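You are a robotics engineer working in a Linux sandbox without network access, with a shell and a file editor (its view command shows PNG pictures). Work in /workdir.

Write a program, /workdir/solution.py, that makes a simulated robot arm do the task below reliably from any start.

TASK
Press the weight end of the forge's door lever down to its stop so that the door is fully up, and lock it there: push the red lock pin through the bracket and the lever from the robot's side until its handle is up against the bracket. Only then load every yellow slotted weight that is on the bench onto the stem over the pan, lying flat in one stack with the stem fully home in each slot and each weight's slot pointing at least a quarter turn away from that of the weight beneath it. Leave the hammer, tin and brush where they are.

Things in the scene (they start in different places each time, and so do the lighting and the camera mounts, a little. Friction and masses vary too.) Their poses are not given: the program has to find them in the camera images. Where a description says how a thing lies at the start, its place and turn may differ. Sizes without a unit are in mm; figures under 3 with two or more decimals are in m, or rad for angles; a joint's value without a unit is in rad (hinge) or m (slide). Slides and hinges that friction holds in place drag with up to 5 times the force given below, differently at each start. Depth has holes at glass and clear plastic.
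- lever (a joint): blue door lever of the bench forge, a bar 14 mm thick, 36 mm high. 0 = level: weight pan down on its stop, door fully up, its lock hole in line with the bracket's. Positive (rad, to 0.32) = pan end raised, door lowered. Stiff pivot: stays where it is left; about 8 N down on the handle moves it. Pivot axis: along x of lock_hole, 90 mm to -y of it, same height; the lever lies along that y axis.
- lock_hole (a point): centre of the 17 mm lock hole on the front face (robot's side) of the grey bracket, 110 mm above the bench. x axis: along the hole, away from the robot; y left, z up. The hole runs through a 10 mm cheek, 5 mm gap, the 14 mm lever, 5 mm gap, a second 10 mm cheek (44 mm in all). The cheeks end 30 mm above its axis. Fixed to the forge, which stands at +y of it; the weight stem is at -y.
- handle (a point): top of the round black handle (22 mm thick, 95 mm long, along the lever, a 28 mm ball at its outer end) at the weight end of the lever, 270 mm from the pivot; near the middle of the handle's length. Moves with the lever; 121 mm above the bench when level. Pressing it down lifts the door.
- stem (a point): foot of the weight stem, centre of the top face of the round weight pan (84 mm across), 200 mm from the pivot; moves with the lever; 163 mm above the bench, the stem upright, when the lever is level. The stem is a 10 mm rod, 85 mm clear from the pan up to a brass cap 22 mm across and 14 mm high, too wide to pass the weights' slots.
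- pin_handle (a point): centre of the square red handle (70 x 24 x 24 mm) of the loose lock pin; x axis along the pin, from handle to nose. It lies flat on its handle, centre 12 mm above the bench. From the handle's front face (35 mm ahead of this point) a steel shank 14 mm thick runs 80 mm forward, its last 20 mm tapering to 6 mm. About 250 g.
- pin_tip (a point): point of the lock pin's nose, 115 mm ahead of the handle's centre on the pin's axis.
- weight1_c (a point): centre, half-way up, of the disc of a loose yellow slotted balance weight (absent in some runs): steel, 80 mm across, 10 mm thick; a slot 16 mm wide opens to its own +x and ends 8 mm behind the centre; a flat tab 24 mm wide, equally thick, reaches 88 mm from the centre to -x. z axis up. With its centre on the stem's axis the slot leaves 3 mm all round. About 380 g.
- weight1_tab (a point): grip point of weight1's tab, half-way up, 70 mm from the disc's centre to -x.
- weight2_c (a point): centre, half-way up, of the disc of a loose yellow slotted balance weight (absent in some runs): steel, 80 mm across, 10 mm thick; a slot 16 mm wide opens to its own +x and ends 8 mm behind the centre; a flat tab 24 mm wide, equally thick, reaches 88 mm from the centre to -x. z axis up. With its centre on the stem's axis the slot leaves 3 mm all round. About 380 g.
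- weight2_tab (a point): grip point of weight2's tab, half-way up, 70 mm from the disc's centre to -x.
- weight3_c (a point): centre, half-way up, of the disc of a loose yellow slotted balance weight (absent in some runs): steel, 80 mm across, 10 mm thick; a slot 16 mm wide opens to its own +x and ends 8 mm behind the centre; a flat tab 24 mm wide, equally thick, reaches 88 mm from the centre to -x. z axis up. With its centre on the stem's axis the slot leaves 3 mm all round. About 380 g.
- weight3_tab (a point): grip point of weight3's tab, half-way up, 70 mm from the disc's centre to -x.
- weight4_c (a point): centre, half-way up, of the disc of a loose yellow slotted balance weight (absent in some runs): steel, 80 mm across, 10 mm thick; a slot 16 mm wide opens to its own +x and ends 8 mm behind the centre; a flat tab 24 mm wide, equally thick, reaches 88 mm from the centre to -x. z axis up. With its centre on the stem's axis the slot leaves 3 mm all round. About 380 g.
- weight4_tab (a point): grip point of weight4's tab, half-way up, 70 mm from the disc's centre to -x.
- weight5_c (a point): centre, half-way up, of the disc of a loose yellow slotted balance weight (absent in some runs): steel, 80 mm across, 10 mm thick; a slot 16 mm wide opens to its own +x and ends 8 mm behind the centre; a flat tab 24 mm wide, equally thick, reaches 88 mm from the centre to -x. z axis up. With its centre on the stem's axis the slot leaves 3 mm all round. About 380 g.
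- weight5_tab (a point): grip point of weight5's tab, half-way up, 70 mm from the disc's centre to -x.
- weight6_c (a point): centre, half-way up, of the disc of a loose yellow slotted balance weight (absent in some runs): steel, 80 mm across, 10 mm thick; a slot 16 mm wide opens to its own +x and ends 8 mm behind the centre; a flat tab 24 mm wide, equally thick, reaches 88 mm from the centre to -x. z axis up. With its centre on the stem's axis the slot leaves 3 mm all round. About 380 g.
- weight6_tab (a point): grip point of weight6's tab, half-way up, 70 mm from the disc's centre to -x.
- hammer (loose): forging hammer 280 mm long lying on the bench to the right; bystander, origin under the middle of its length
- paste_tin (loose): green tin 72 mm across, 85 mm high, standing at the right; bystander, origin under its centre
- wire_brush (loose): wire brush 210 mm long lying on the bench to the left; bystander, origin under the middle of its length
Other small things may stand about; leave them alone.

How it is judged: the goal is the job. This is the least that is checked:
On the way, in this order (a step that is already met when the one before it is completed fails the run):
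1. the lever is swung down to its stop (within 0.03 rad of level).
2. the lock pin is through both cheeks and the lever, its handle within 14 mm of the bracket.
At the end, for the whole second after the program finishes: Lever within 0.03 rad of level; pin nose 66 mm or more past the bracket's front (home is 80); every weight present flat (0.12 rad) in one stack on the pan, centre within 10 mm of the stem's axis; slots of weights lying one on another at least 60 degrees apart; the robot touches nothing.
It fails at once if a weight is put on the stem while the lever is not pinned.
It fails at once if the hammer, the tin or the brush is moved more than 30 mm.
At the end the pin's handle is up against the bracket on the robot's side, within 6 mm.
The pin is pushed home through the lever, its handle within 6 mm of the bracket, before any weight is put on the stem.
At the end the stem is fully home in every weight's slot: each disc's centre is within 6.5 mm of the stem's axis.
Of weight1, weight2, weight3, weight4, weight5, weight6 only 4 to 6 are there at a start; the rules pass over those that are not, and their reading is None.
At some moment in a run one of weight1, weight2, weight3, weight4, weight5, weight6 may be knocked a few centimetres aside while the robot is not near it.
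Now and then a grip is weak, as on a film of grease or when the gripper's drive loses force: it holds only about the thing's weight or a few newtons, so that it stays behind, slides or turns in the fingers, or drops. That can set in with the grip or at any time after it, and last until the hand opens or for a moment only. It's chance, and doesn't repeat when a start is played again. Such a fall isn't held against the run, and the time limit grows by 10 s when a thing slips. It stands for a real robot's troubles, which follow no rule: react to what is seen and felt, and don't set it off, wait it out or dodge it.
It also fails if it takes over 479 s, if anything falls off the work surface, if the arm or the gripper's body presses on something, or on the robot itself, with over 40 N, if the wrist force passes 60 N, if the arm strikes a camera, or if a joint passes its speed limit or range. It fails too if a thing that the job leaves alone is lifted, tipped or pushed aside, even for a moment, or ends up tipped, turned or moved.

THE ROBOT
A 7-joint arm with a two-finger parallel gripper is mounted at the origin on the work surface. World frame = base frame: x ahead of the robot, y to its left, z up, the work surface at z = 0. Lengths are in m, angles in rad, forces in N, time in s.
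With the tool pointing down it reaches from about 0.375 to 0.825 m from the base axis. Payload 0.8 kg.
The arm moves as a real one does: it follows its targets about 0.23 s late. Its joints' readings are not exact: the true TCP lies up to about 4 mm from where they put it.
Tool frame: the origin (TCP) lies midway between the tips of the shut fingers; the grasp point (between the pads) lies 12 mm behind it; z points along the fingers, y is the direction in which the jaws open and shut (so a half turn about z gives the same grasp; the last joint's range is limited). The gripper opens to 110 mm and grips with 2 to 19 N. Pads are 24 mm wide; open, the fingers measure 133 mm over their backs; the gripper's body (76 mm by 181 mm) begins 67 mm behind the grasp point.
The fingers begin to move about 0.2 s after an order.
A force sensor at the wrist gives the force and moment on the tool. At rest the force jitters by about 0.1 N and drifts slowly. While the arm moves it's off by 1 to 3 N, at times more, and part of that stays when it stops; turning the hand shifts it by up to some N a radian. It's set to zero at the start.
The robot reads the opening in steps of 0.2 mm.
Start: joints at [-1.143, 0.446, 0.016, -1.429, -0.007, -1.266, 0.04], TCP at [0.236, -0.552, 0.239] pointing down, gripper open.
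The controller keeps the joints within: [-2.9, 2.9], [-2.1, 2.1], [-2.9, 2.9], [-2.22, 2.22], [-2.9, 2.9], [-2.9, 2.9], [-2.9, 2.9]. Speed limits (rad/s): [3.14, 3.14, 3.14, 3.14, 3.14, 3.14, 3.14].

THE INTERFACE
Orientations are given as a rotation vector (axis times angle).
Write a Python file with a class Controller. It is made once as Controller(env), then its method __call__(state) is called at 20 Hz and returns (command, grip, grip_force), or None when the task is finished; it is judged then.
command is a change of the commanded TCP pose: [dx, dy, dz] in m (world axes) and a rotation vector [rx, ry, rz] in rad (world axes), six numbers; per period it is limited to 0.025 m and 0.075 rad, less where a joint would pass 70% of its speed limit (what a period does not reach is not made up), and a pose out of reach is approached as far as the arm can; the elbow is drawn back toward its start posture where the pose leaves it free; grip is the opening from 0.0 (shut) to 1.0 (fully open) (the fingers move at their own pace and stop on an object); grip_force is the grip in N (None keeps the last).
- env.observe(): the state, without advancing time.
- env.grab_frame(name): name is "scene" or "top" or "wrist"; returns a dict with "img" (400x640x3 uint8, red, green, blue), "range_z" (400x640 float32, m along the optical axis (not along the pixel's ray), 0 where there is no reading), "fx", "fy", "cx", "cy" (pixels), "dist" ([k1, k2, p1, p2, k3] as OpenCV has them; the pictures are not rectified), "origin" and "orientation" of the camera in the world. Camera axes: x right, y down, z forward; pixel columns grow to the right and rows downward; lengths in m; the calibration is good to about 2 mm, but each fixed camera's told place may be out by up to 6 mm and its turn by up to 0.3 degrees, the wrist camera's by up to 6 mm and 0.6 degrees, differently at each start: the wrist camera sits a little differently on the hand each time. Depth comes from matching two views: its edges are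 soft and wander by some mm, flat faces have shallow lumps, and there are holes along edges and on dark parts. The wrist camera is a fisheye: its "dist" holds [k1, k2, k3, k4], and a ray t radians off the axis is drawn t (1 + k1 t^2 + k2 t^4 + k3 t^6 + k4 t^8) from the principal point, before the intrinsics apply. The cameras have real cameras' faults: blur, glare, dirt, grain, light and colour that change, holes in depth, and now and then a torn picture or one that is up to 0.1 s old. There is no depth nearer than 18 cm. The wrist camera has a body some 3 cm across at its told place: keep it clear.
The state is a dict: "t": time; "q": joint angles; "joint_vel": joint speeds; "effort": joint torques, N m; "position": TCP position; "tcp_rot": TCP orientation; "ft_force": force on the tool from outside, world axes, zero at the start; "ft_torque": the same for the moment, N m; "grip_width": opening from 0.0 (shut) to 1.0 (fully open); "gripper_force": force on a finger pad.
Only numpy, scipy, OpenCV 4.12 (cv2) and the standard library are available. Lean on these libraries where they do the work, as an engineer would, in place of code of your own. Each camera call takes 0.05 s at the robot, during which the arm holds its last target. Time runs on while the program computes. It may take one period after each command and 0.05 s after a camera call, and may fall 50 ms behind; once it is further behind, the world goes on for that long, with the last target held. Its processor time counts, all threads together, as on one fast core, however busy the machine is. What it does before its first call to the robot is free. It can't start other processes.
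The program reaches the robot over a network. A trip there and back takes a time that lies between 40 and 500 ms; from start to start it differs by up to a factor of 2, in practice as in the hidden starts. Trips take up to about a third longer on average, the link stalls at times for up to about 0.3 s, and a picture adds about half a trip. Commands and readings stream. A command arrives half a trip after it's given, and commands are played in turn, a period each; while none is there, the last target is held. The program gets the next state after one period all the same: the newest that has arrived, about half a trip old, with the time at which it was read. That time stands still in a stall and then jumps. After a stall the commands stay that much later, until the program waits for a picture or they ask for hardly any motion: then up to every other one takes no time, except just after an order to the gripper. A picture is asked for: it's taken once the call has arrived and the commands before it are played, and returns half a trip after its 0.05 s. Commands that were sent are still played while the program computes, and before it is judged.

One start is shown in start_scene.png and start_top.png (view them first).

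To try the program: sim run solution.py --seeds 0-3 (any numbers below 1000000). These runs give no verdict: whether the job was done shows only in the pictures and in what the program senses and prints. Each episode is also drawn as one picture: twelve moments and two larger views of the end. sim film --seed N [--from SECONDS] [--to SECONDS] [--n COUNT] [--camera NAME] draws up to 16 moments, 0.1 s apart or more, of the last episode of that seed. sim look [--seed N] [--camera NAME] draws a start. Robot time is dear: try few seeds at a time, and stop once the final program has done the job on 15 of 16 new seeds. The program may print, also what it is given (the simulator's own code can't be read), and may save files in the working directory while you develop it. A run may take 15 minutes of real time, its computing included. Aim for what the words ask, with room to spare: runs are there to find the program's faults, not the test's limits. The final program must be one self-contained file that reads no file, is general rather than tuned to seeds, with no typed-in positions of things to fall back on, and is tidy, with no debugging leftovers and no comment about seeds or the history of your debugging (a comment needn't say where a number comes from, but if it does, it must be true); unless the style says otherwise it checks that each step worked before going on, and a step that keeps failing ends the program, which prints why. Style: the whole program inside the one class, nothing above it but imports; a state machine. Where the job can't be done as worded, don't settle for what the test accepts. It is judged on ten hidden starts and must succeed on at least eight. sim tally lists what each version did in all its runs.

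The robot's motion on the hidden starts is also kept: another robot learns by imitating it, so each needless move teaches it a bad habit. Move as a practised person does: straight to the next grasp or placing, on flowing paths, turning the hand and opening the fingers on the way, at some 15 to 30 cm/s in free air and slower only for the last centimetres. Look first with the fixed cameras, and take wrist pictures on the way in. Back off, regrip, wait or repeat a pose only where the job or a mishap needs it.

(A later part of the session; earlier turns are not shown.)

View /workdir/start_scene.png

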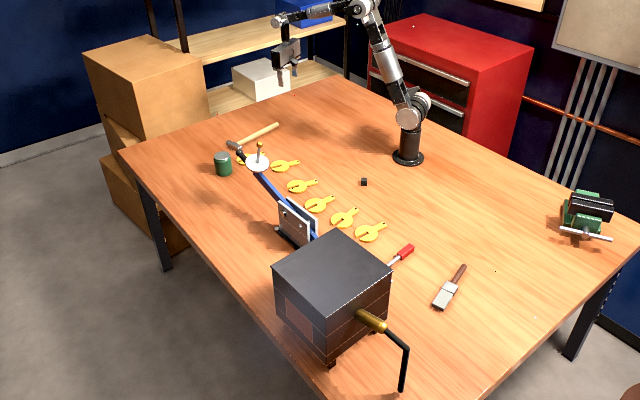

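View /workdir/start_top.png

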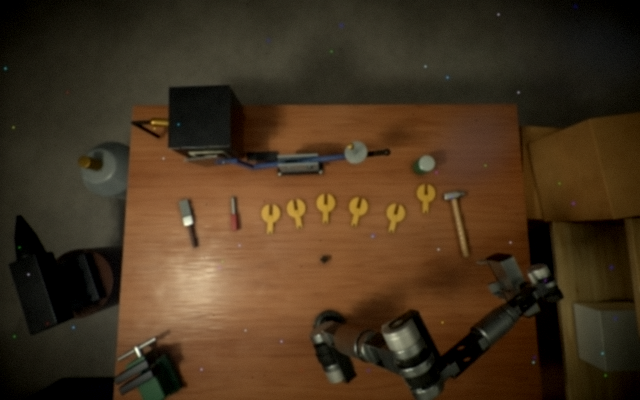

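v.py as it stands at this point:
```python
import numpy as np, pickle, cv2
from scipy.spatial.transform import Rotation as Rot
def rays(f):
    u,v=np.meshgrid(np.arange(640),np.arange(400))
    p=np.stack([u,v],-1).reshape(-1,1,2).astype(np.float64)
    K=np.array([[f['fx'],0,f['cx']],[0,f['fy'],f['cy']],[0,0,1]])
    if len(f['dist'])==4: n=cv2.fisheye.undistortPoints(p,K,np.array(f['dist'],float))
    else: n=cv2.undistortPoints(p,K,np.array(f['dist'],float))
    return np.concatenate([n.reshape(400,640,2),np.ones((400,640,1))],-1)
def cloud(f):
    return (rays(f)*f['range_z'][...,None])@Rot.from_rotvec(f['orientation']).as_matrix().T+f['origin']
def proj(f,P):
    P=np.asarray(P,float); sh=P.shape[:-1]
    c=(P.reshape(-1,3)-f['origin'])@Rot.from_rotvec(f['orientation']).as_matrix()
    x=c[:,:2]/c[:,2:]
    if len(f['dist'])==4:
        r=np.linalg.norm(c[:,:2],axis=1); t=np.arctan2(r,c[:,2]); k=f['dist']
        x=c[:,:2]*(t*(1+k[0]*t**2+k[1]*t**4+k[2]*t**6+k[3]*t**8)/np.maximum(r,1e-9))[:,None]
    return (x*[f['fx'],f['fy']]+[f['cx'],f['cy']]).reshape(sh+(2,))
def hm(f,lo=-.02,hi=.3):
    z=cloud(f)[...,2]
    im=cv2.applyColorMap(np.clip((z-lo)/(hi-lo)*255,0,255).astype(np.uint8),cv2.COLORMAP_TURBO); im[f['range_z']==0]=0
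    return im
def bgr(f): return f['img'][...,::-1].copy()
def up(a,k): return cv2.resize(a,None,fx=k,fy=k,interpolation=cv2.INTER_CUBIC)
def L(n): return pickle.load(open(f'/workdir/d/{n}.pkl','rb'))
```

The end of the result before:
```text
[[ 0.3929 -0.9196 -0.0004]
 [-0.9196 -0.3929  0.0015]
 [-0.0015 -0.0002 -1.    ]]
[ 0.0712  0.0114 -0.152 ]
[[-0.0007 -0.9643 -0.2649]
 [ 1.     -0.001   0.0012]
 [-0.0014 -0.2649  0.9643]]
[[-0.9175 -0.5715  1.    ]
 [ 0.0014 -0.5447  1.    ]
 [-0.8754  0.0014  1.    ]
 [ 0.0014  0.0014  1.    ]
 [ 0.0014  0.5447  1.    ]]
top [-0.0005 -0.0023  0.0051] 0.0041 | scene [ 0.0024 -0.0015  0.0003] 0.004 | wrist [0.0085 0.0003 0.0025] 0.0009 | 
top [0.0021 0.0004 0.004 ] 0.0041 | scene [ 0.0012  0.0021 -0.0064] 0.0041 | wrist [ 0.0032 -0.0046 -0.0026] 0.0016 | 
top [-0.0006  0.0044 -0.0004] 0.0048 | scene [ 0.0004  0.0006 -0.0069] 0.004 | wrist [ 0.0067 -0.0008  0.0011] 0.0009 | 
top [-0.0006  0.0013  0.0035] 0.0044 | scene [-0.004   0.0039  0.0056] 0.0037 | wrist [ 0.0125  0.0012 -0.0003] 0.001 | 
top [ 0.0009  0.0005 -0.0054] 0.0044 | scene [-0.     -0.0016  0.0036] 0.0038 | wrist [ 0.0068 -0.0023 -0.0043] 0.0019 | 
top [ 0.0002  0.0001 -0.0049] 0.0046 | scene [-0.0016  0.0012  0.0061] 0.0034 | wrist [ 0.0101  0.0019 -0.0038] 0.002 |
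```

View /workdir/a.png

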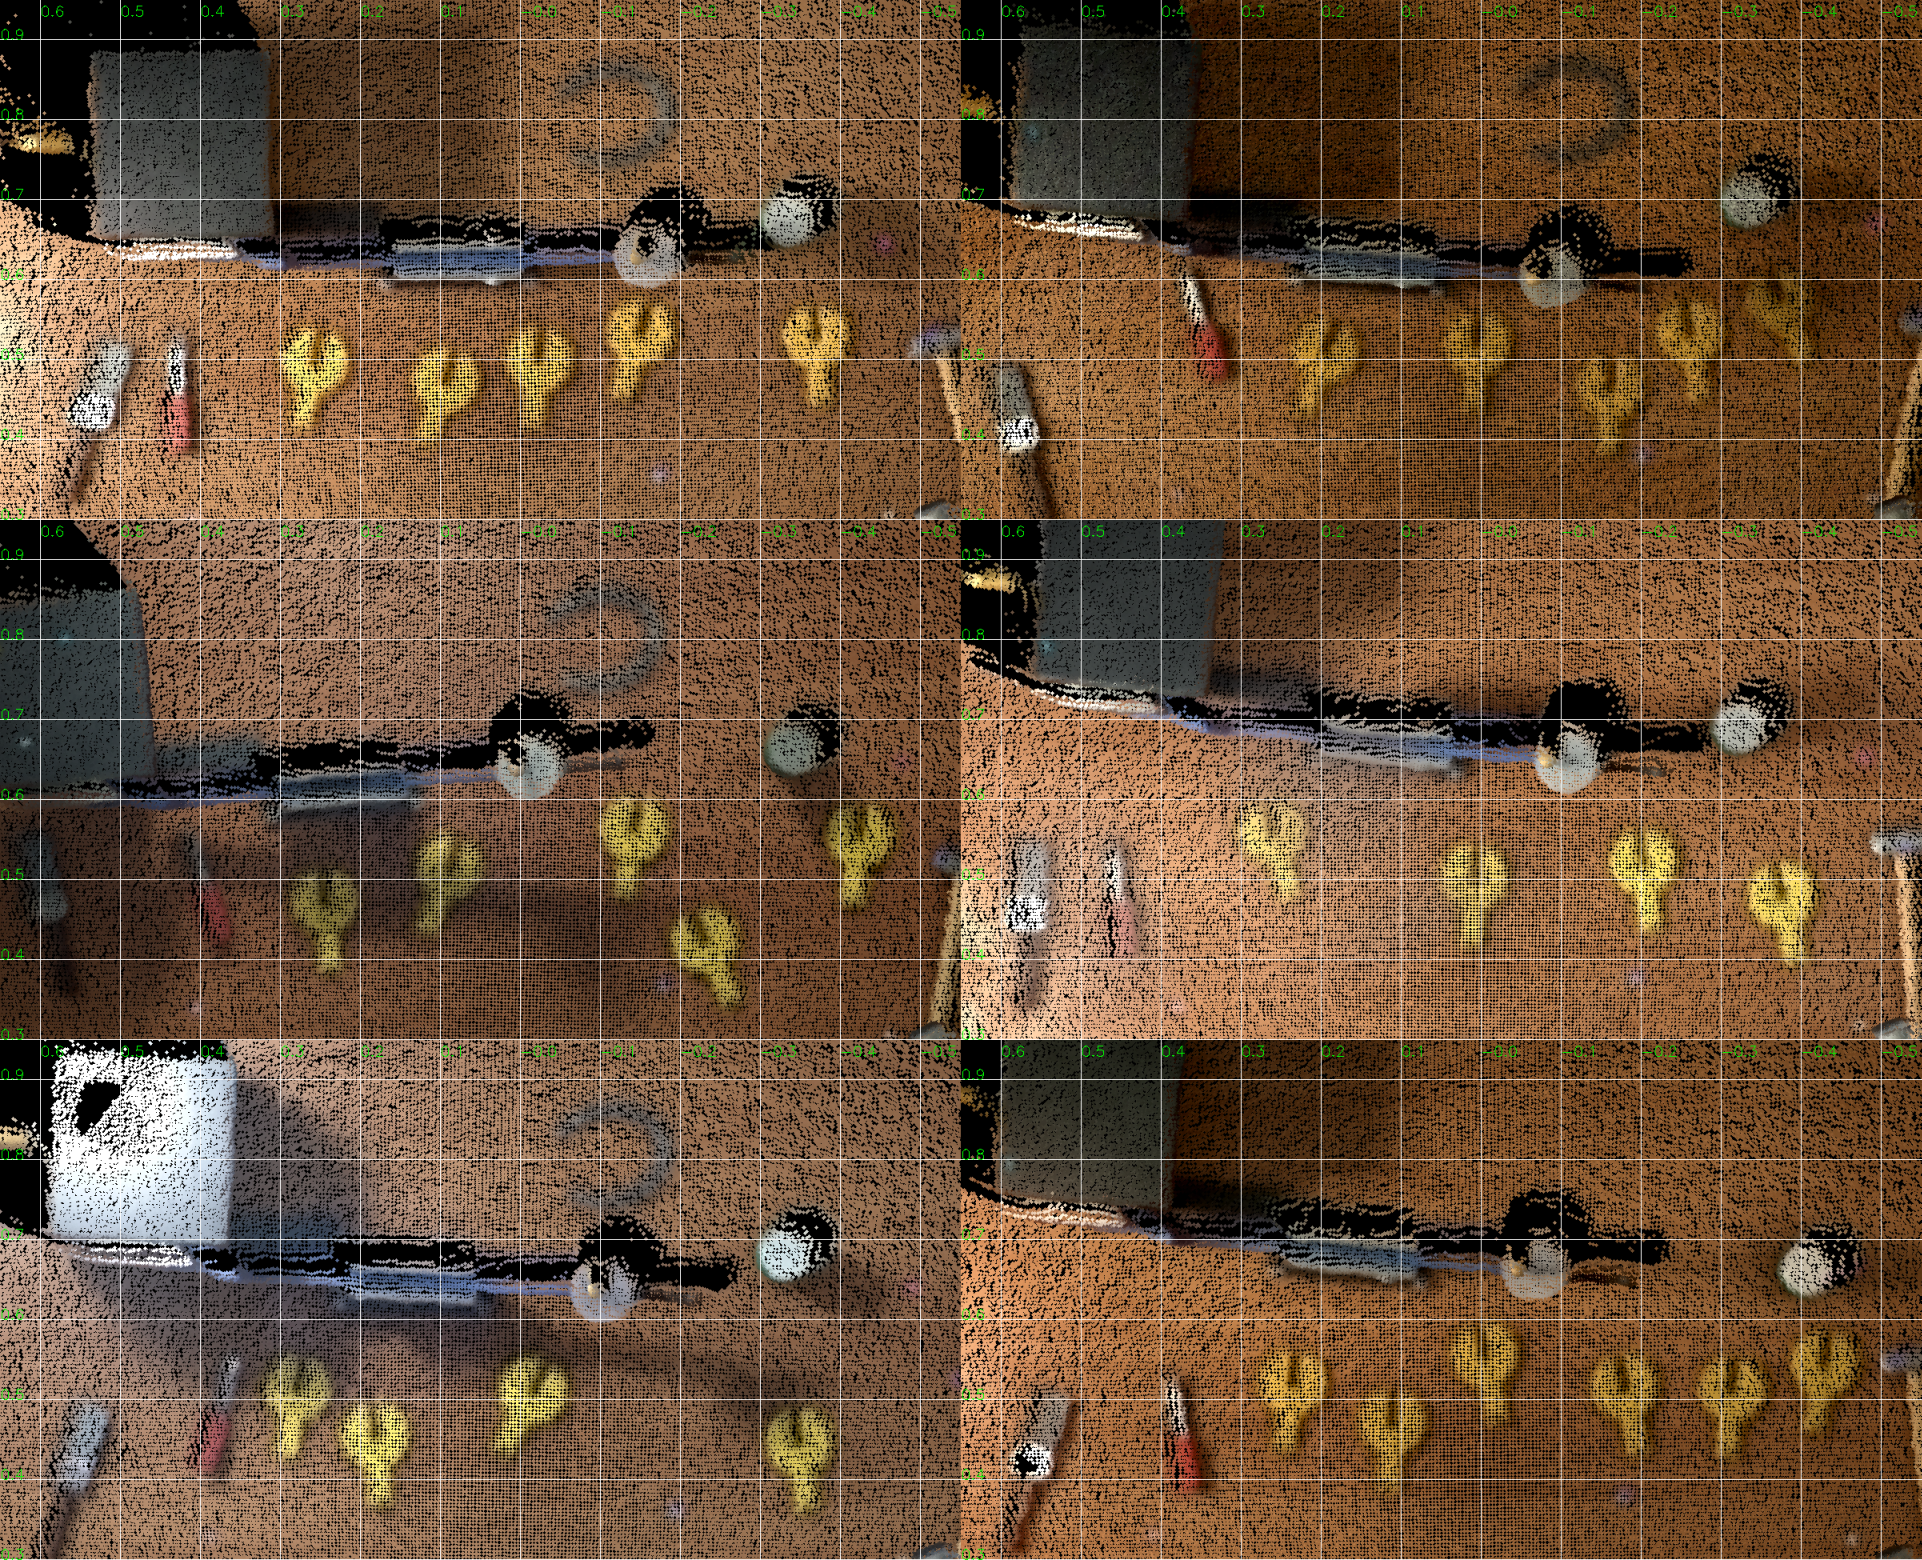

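```bash
cd /workdir; cat > t1.py <<'E'
from v import *
D=[L(f'start{i}') for i in range(6)]
rows=[]
for d in D:
    f=d['top']
    X,Y=np.meshgrid(np.arange(0.8,0.3,-.002),np.arange(.65,-.55,-.002),indexing='ij')
    uv=proj(f,np.stack([X,Y,X*0+.01],-1)).astype(np.float32)
    im=cv2.remap(f['img'],uv[...,0],uv[...,1],cv2.INTER_LINEAR)
    bg=cv2.medianBlur(im,71)
    l=np.log(cv2.GaussianBlur(im.astype(np.float32),(0,0),1)+8)-np.log(bg+8.)
    a=l[...,1]-l[...,0]; b=l[...,1]-l[...,2]
    z=cloud(f)[...,2].astype(np.float32); z[f['range_z']==0]=0
    z=cv2.GaussianBlur(cv2.remap(z,uv[...,0],uv[...,1],cv2.INTER_LINEAR),(0,0),2)
    g=lambda x:cv2.cvtColor(np.clip(128+x*200,0,255).astype(np.uint8),8)
    rows.append(np.hstack([g(a),g(b),g(z*30)]))
cv2.imwrite('a.png',np.vstack(rows))
cv2.imwrite('b.png',np.vstack([np.hstack([bgr(D[i+j]['wrist']) for j in (0,1,2)]) for i in (0,3)]+[np.hstack([hm(D[i+j]['wrist'],-.01,.04) for j in (0,1,2)]) for i in (0,3)]))
E
python3 t1.py
```

View /workdir/a.png

View /workdir/b.png

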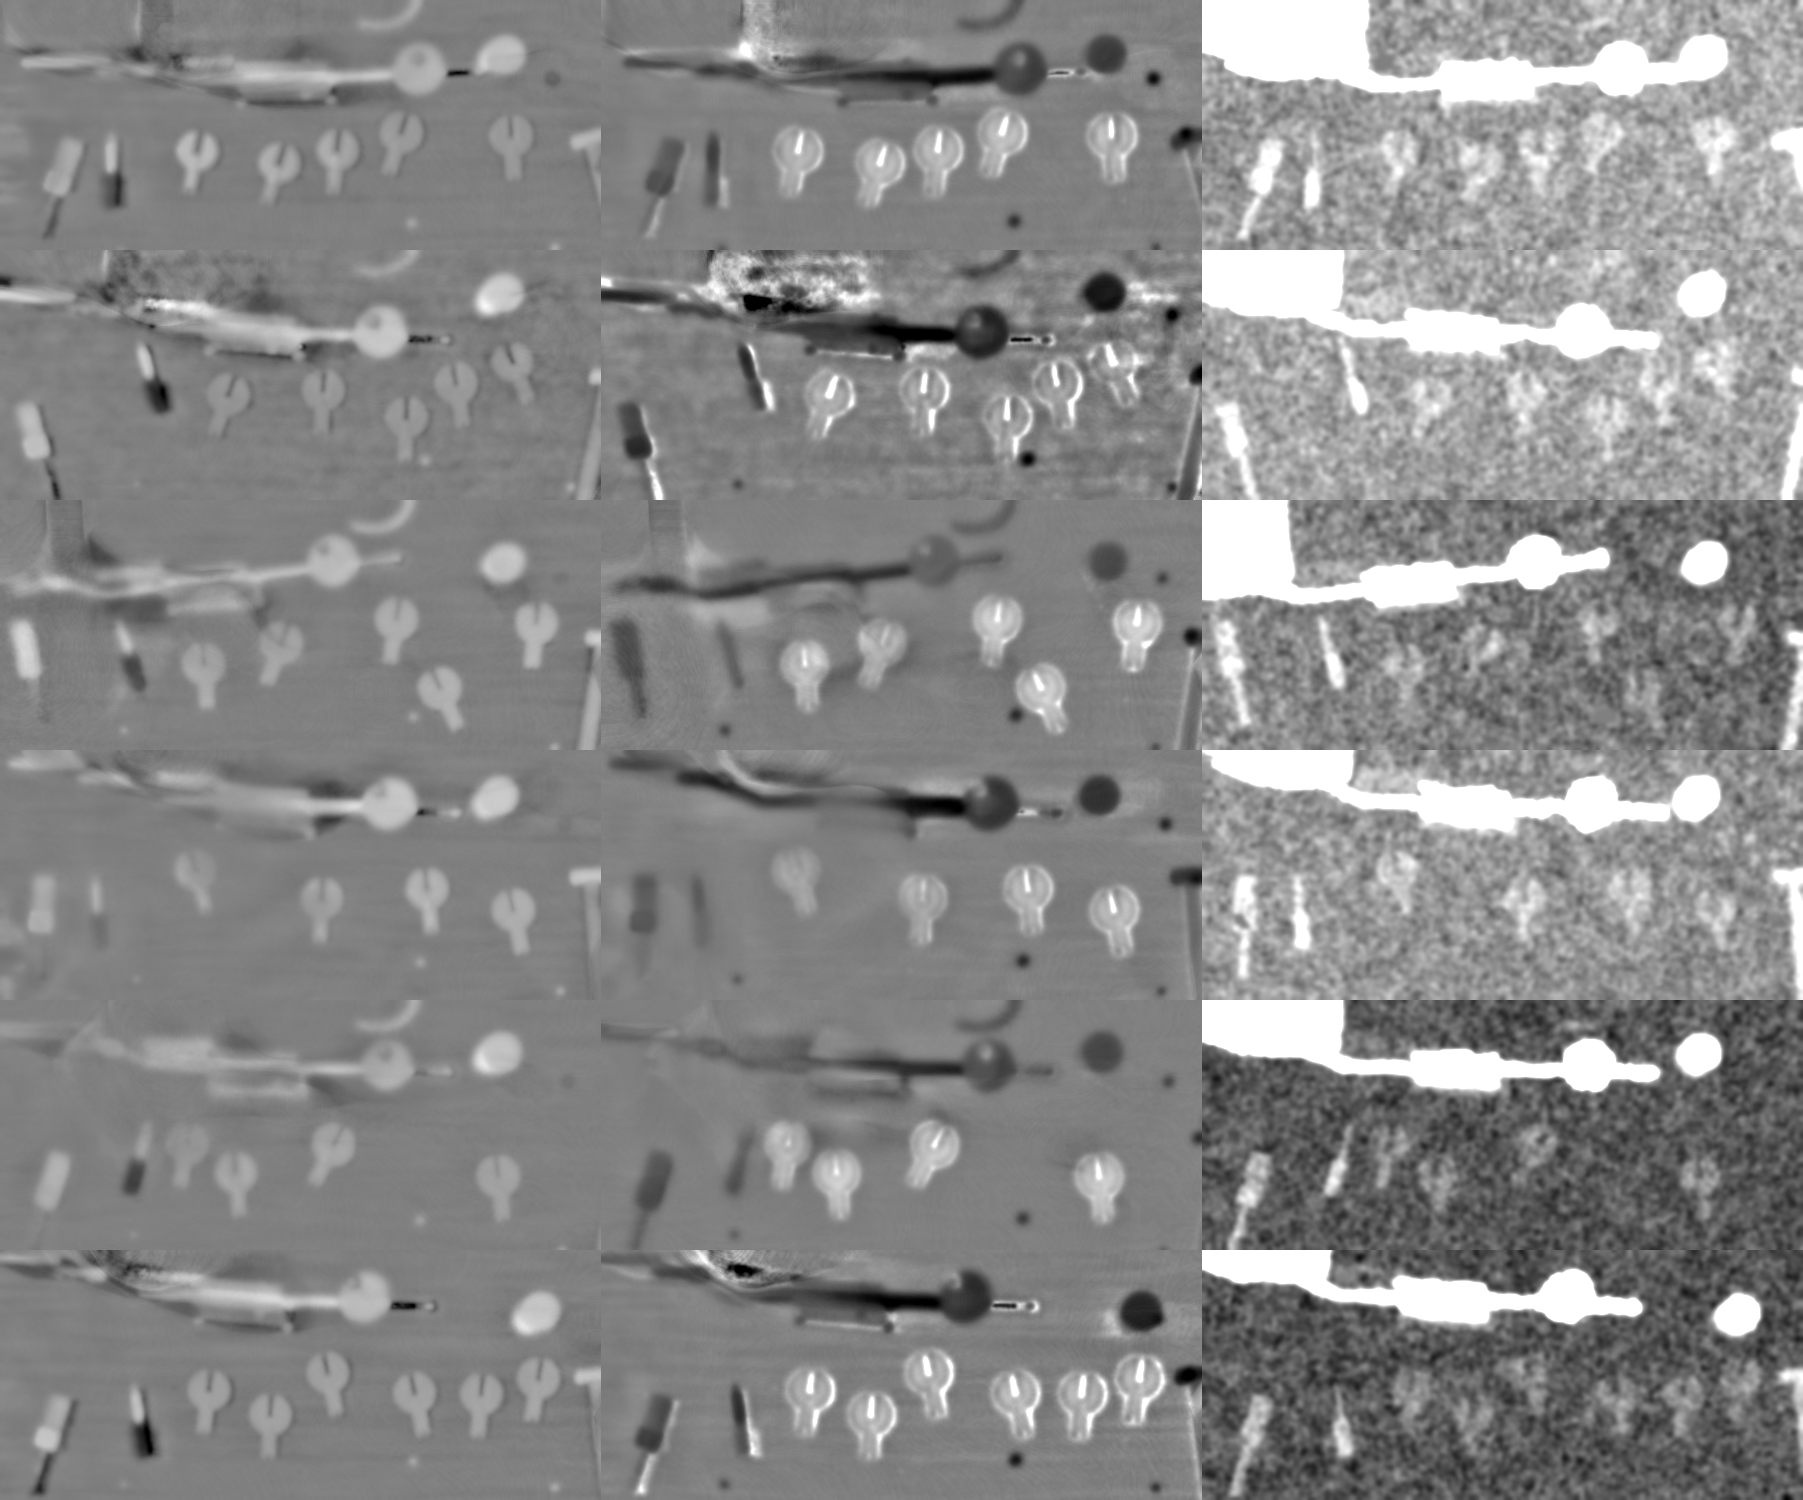

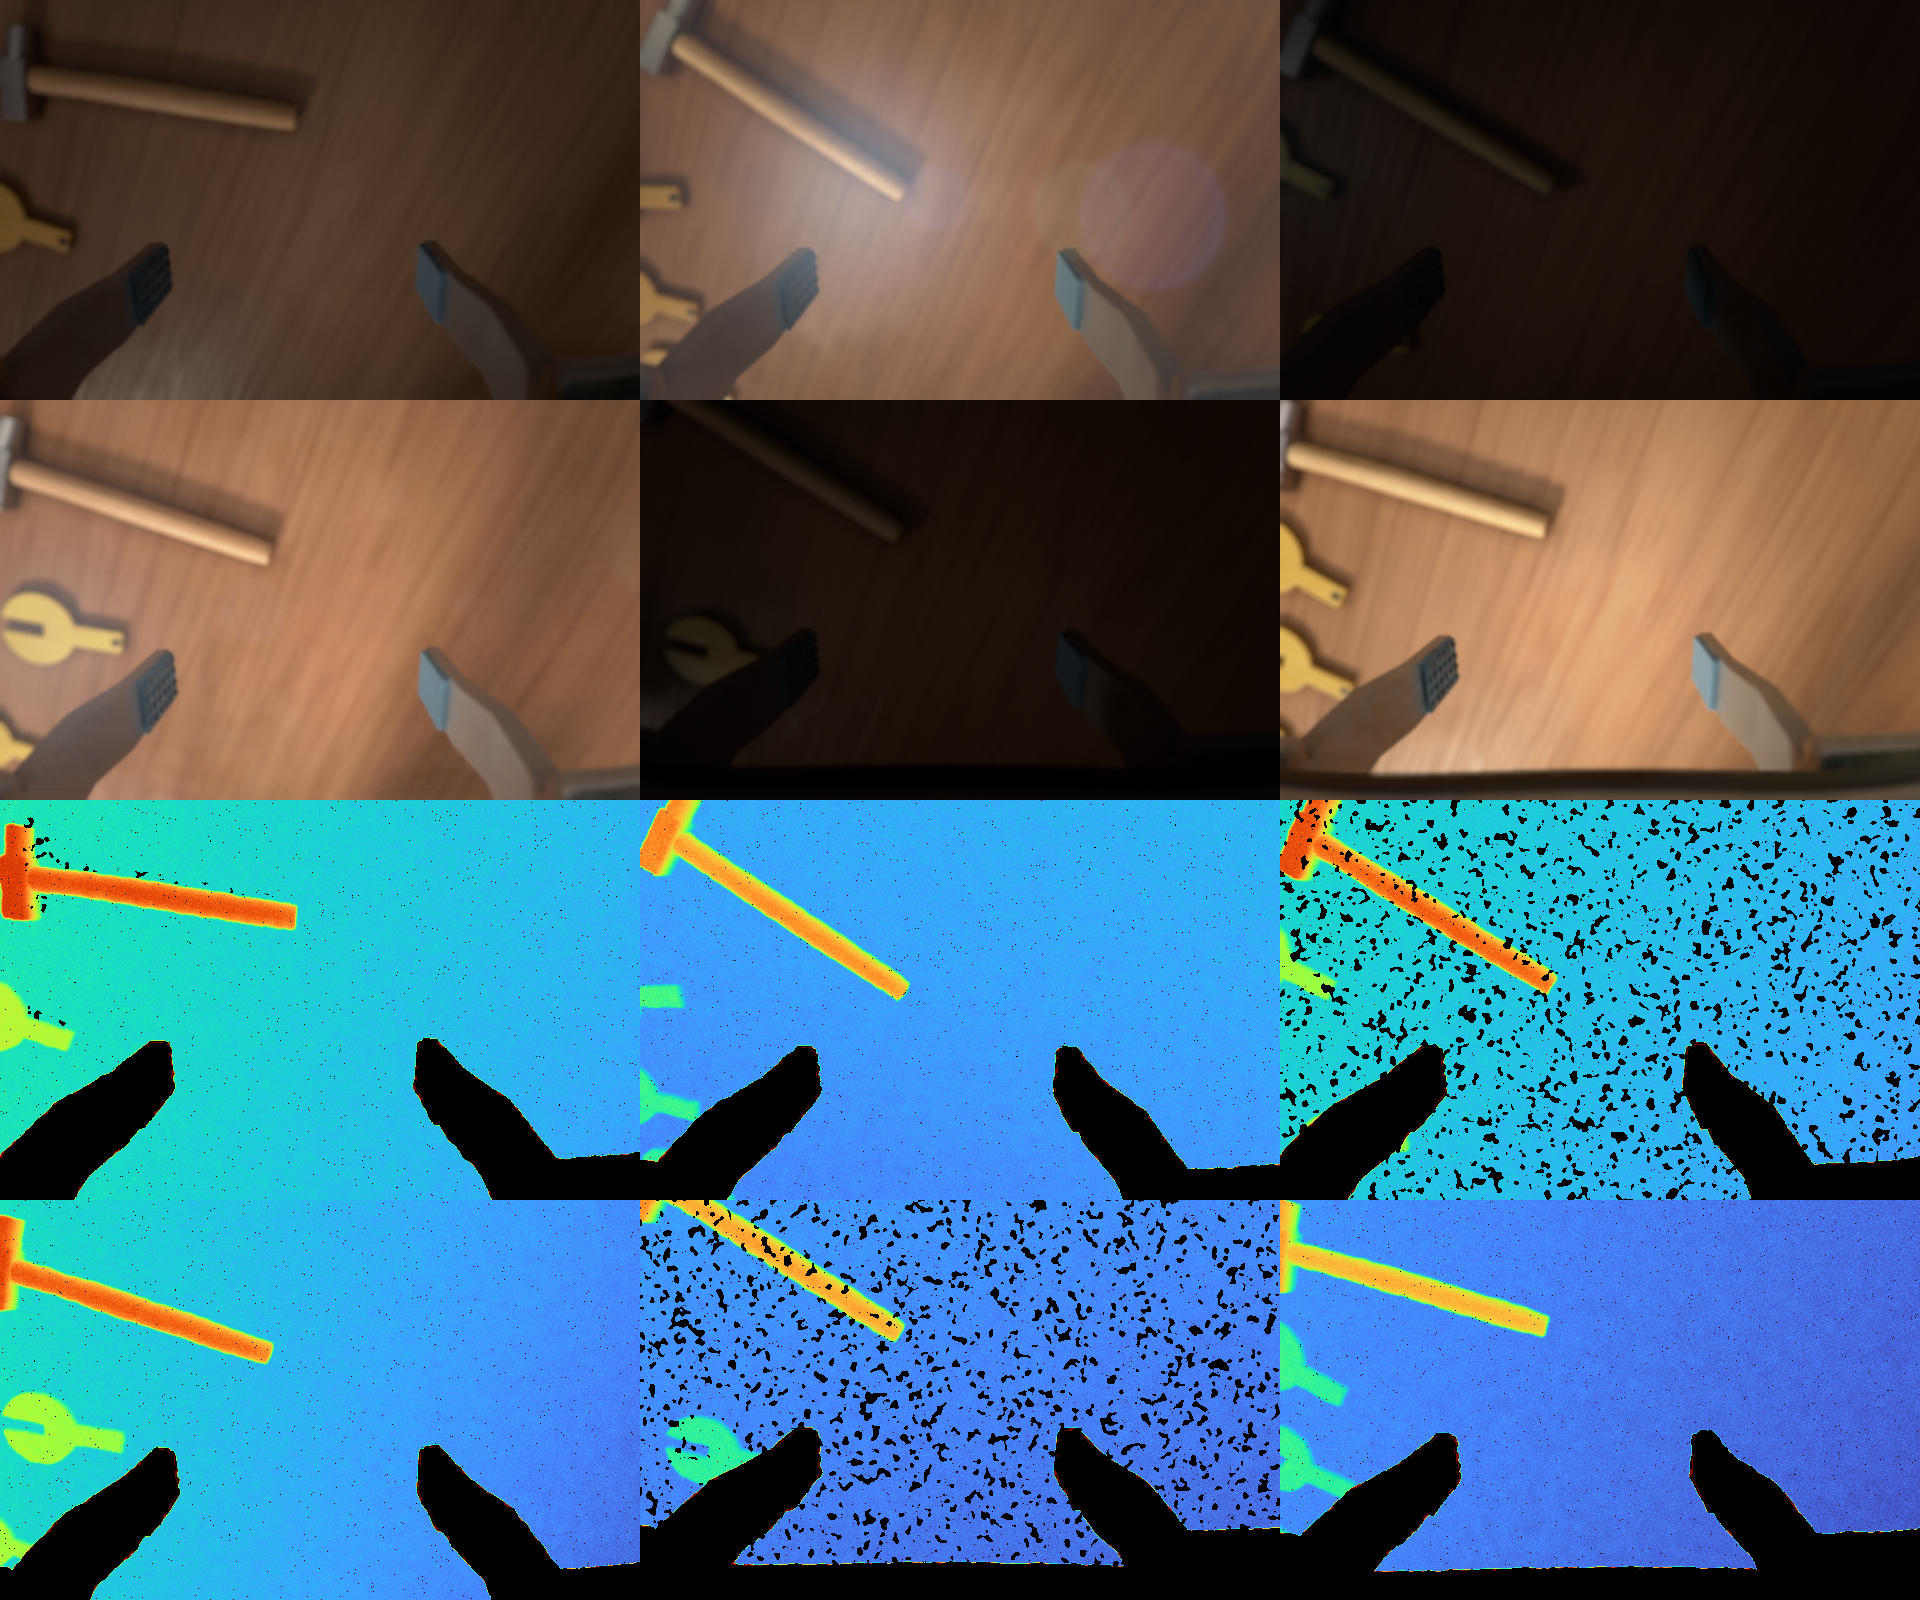

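```bash
cd /workdir; cat > ex1.py <<'E'
import numpy as np, pickle
from scipy.spatial.transform import Rotation as Rot
def Rd(yaw): return Rot.from_euler('z',yaw)*Rot.from_euler('x',np.pi)
class Controller:
    def __init__(s, env):
        s.env=env; s.g=None; s.log=[]; s.fr=[]; s.grip=1.; s.tag=''
    def __call__(s, st):
        s.st=st
        if s.g is None:
            s.p=st['position']+[0,0,.0012]; s.R=Rot.from_rotvec(st['tcp_rot']); s.g=s.run()
        try: p,R=next(s.g)
        except StopIteration:
            pickle.dump(dict(log=s.log,fr=s.fr),open('/workdir/d/ex1.pkl','wb')); return None
        c=np.r_[p-s.p,(R*s.R.inv()).as_rotvec()]; s.p,s.R=p,R
        s.log.append(dict(st,cp=p,cr=R.as_rotvec(),grip=s.grip,tag=s.tag))
        return c,s.grip,19.
    def mv(s,p,yaw,v=.2):
        p=np.array(p,float); p0,R0=s.p,s.R; w=(Rd(yaw)*R0.inv()).as_rotvec()
        n=int(max(np.linalg.norm(p-p0)/v*1.5,np.linalg.norm(w)/1.*1.5,.4)*20)
        for i in range(1,n+1):
            u=i/n; u=u*u*(3-2*u); yield p0+(p-p0)*u,Rot.from_rotvec(w*u)*R0
    def wait(s,n):
        for i in range(n): yield s.p,s.R
    def pic(s,tag,n=14,cam='wrist'):
        yield from s.wait(n)
        f=s.env.grab_frame(cam); f['st']=s.env.observe(); f['tag']=tag; s.fr.append(f)
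    def run(s):
        H=np.pi/2
        yield from s.pic('start',0)
        yield from s.mv([.62,-.27,.36],-H); yield from s.pic('handle0',0); yield from s.pic('handle')
        s.grip=.08
        yield from s.mv([.625,-.255,.23],-H); yield from s.pic('handle2')
        s.tag='press'; f0=s.st['ft_force'][2]
        z=.23
        while z>.105 and s.st['ft_force'][2]-f0<45:
            z-=.0015 if z>.135 else .0002
            yield np.array([.625,-.255,z]),s.R
        s.tag='up'
        yield from s.mv([.625,-.255,.33],-H); s.grip=1.; yield from s.pic('level',25)
        yield from s.mv([.60,-.18,.36],-H/2); yield from s.pic('stem45')
        yield from s.mv([.58,-.16,.36],0); yield from s.pic('stem0')
        yield from s.mv([.60,-.2,.36],H*.6); yield from s.pic('stem54')
        yield from s.mv([.58,-.02,.36],0); yield from s.pic('both')
        yield from s.mv([.56,.1,.25],0); yield from s.pic('bracket')
        yield from s.mv([.48,.1,.2],0); yield from s.pic('bracket2')
        yield from s.mv([.43,.43,.12],0); yield from s.pic('pin')
        s.grip=.5
        yield from s.mv([.42,.265,.12],0); yield from s.pic('w')
        yield from s.mv([.425,.266,.06],-.15); yield from s.pic('w2')
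        s.tag='down'; z=.06
        yield from s.mv([.425,.266,.012],-.15); yield from s.wait(14); f0=s.st['ft_force'][2]; z=.012
        while z>-.008 and s.st['ft_force'][2]-f0<4:
            z-=.0002
            yield np.array([.425,.266,z]),s.R
        yield from s.mv([.425,.266,z+.003],-.15)
        s.tag='close'; s.grip=0; yield from s.wait(30)
        s.tag='lift'
        yield from s.mv([.425,.266,.12],-.15); yield from s.pic('held')
        yield from s.mv([.45,-.1,.2],.9,.3); yield from s.pic('held2')
        yield from s.mv([.45,-.1,.2],-.9,.3); yield from s.pic('held3',40)
        yield from s.mv([.425,.266,.12],-.15,.3); yield from s.pic('held4')
        yield from s.mv([.425,.266,z+.004],-.15)
        s.tag='open'; s.grip=.5; yield from s.wait(20)
        yield from s.mv([.425,.266,.12],-.15); yield from s.pic('after')
E
sim run ex1.py --seeds 0; ls pics; python3 -c "
from v import *
d=L('ex1'); F=d['fr']; print([f['tag'] for f in F])
def t(f):
    a=np.hstack([np.clip(bgr(f)*1.8,0,255).astype(np.uint8),hm(f)]); cv2.putText(a,f['tag'],(5,25),0,1,(255,255,255),2); return a
T=[t(f) for f in F]+[t(F[0])]*3
cv2.imwrite('a.png',cv2.resize(np.vstack([np.hstack(T[i:i+2]) for i in range(1,11,2)]),None,fx=.78,fy=.78))
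cv2.imwrite('b.png',cv2.resize(np.vstack([np.hstack(T[i:i+2]) for i in range(11,19,2)]),None,fx=.78,fy=.78))
"
```

View /workdir/a.png

View /workdir/b.png

```text
seed 0: ran (76.71 s, 0.08 s of it while the program computed)
  peaks (forces smoothed over 0.04 s; joint_speed as a share of its limit): {'wrist_N': 23.61, 'joint_speed': 0.48}
seed 0 drawn, picture: /workdir/pics/film_7_0.png
1 run
film_7_0.png
['start', 'handle0', 'handle', 'handle2', 'level', 'stem45', 'stem0', 'stem54', 'both', 'bracket', 'bracket2', 'pin', 'w', 'w2', 'held', 'held2', 'held3', 'held4', 'after']
```

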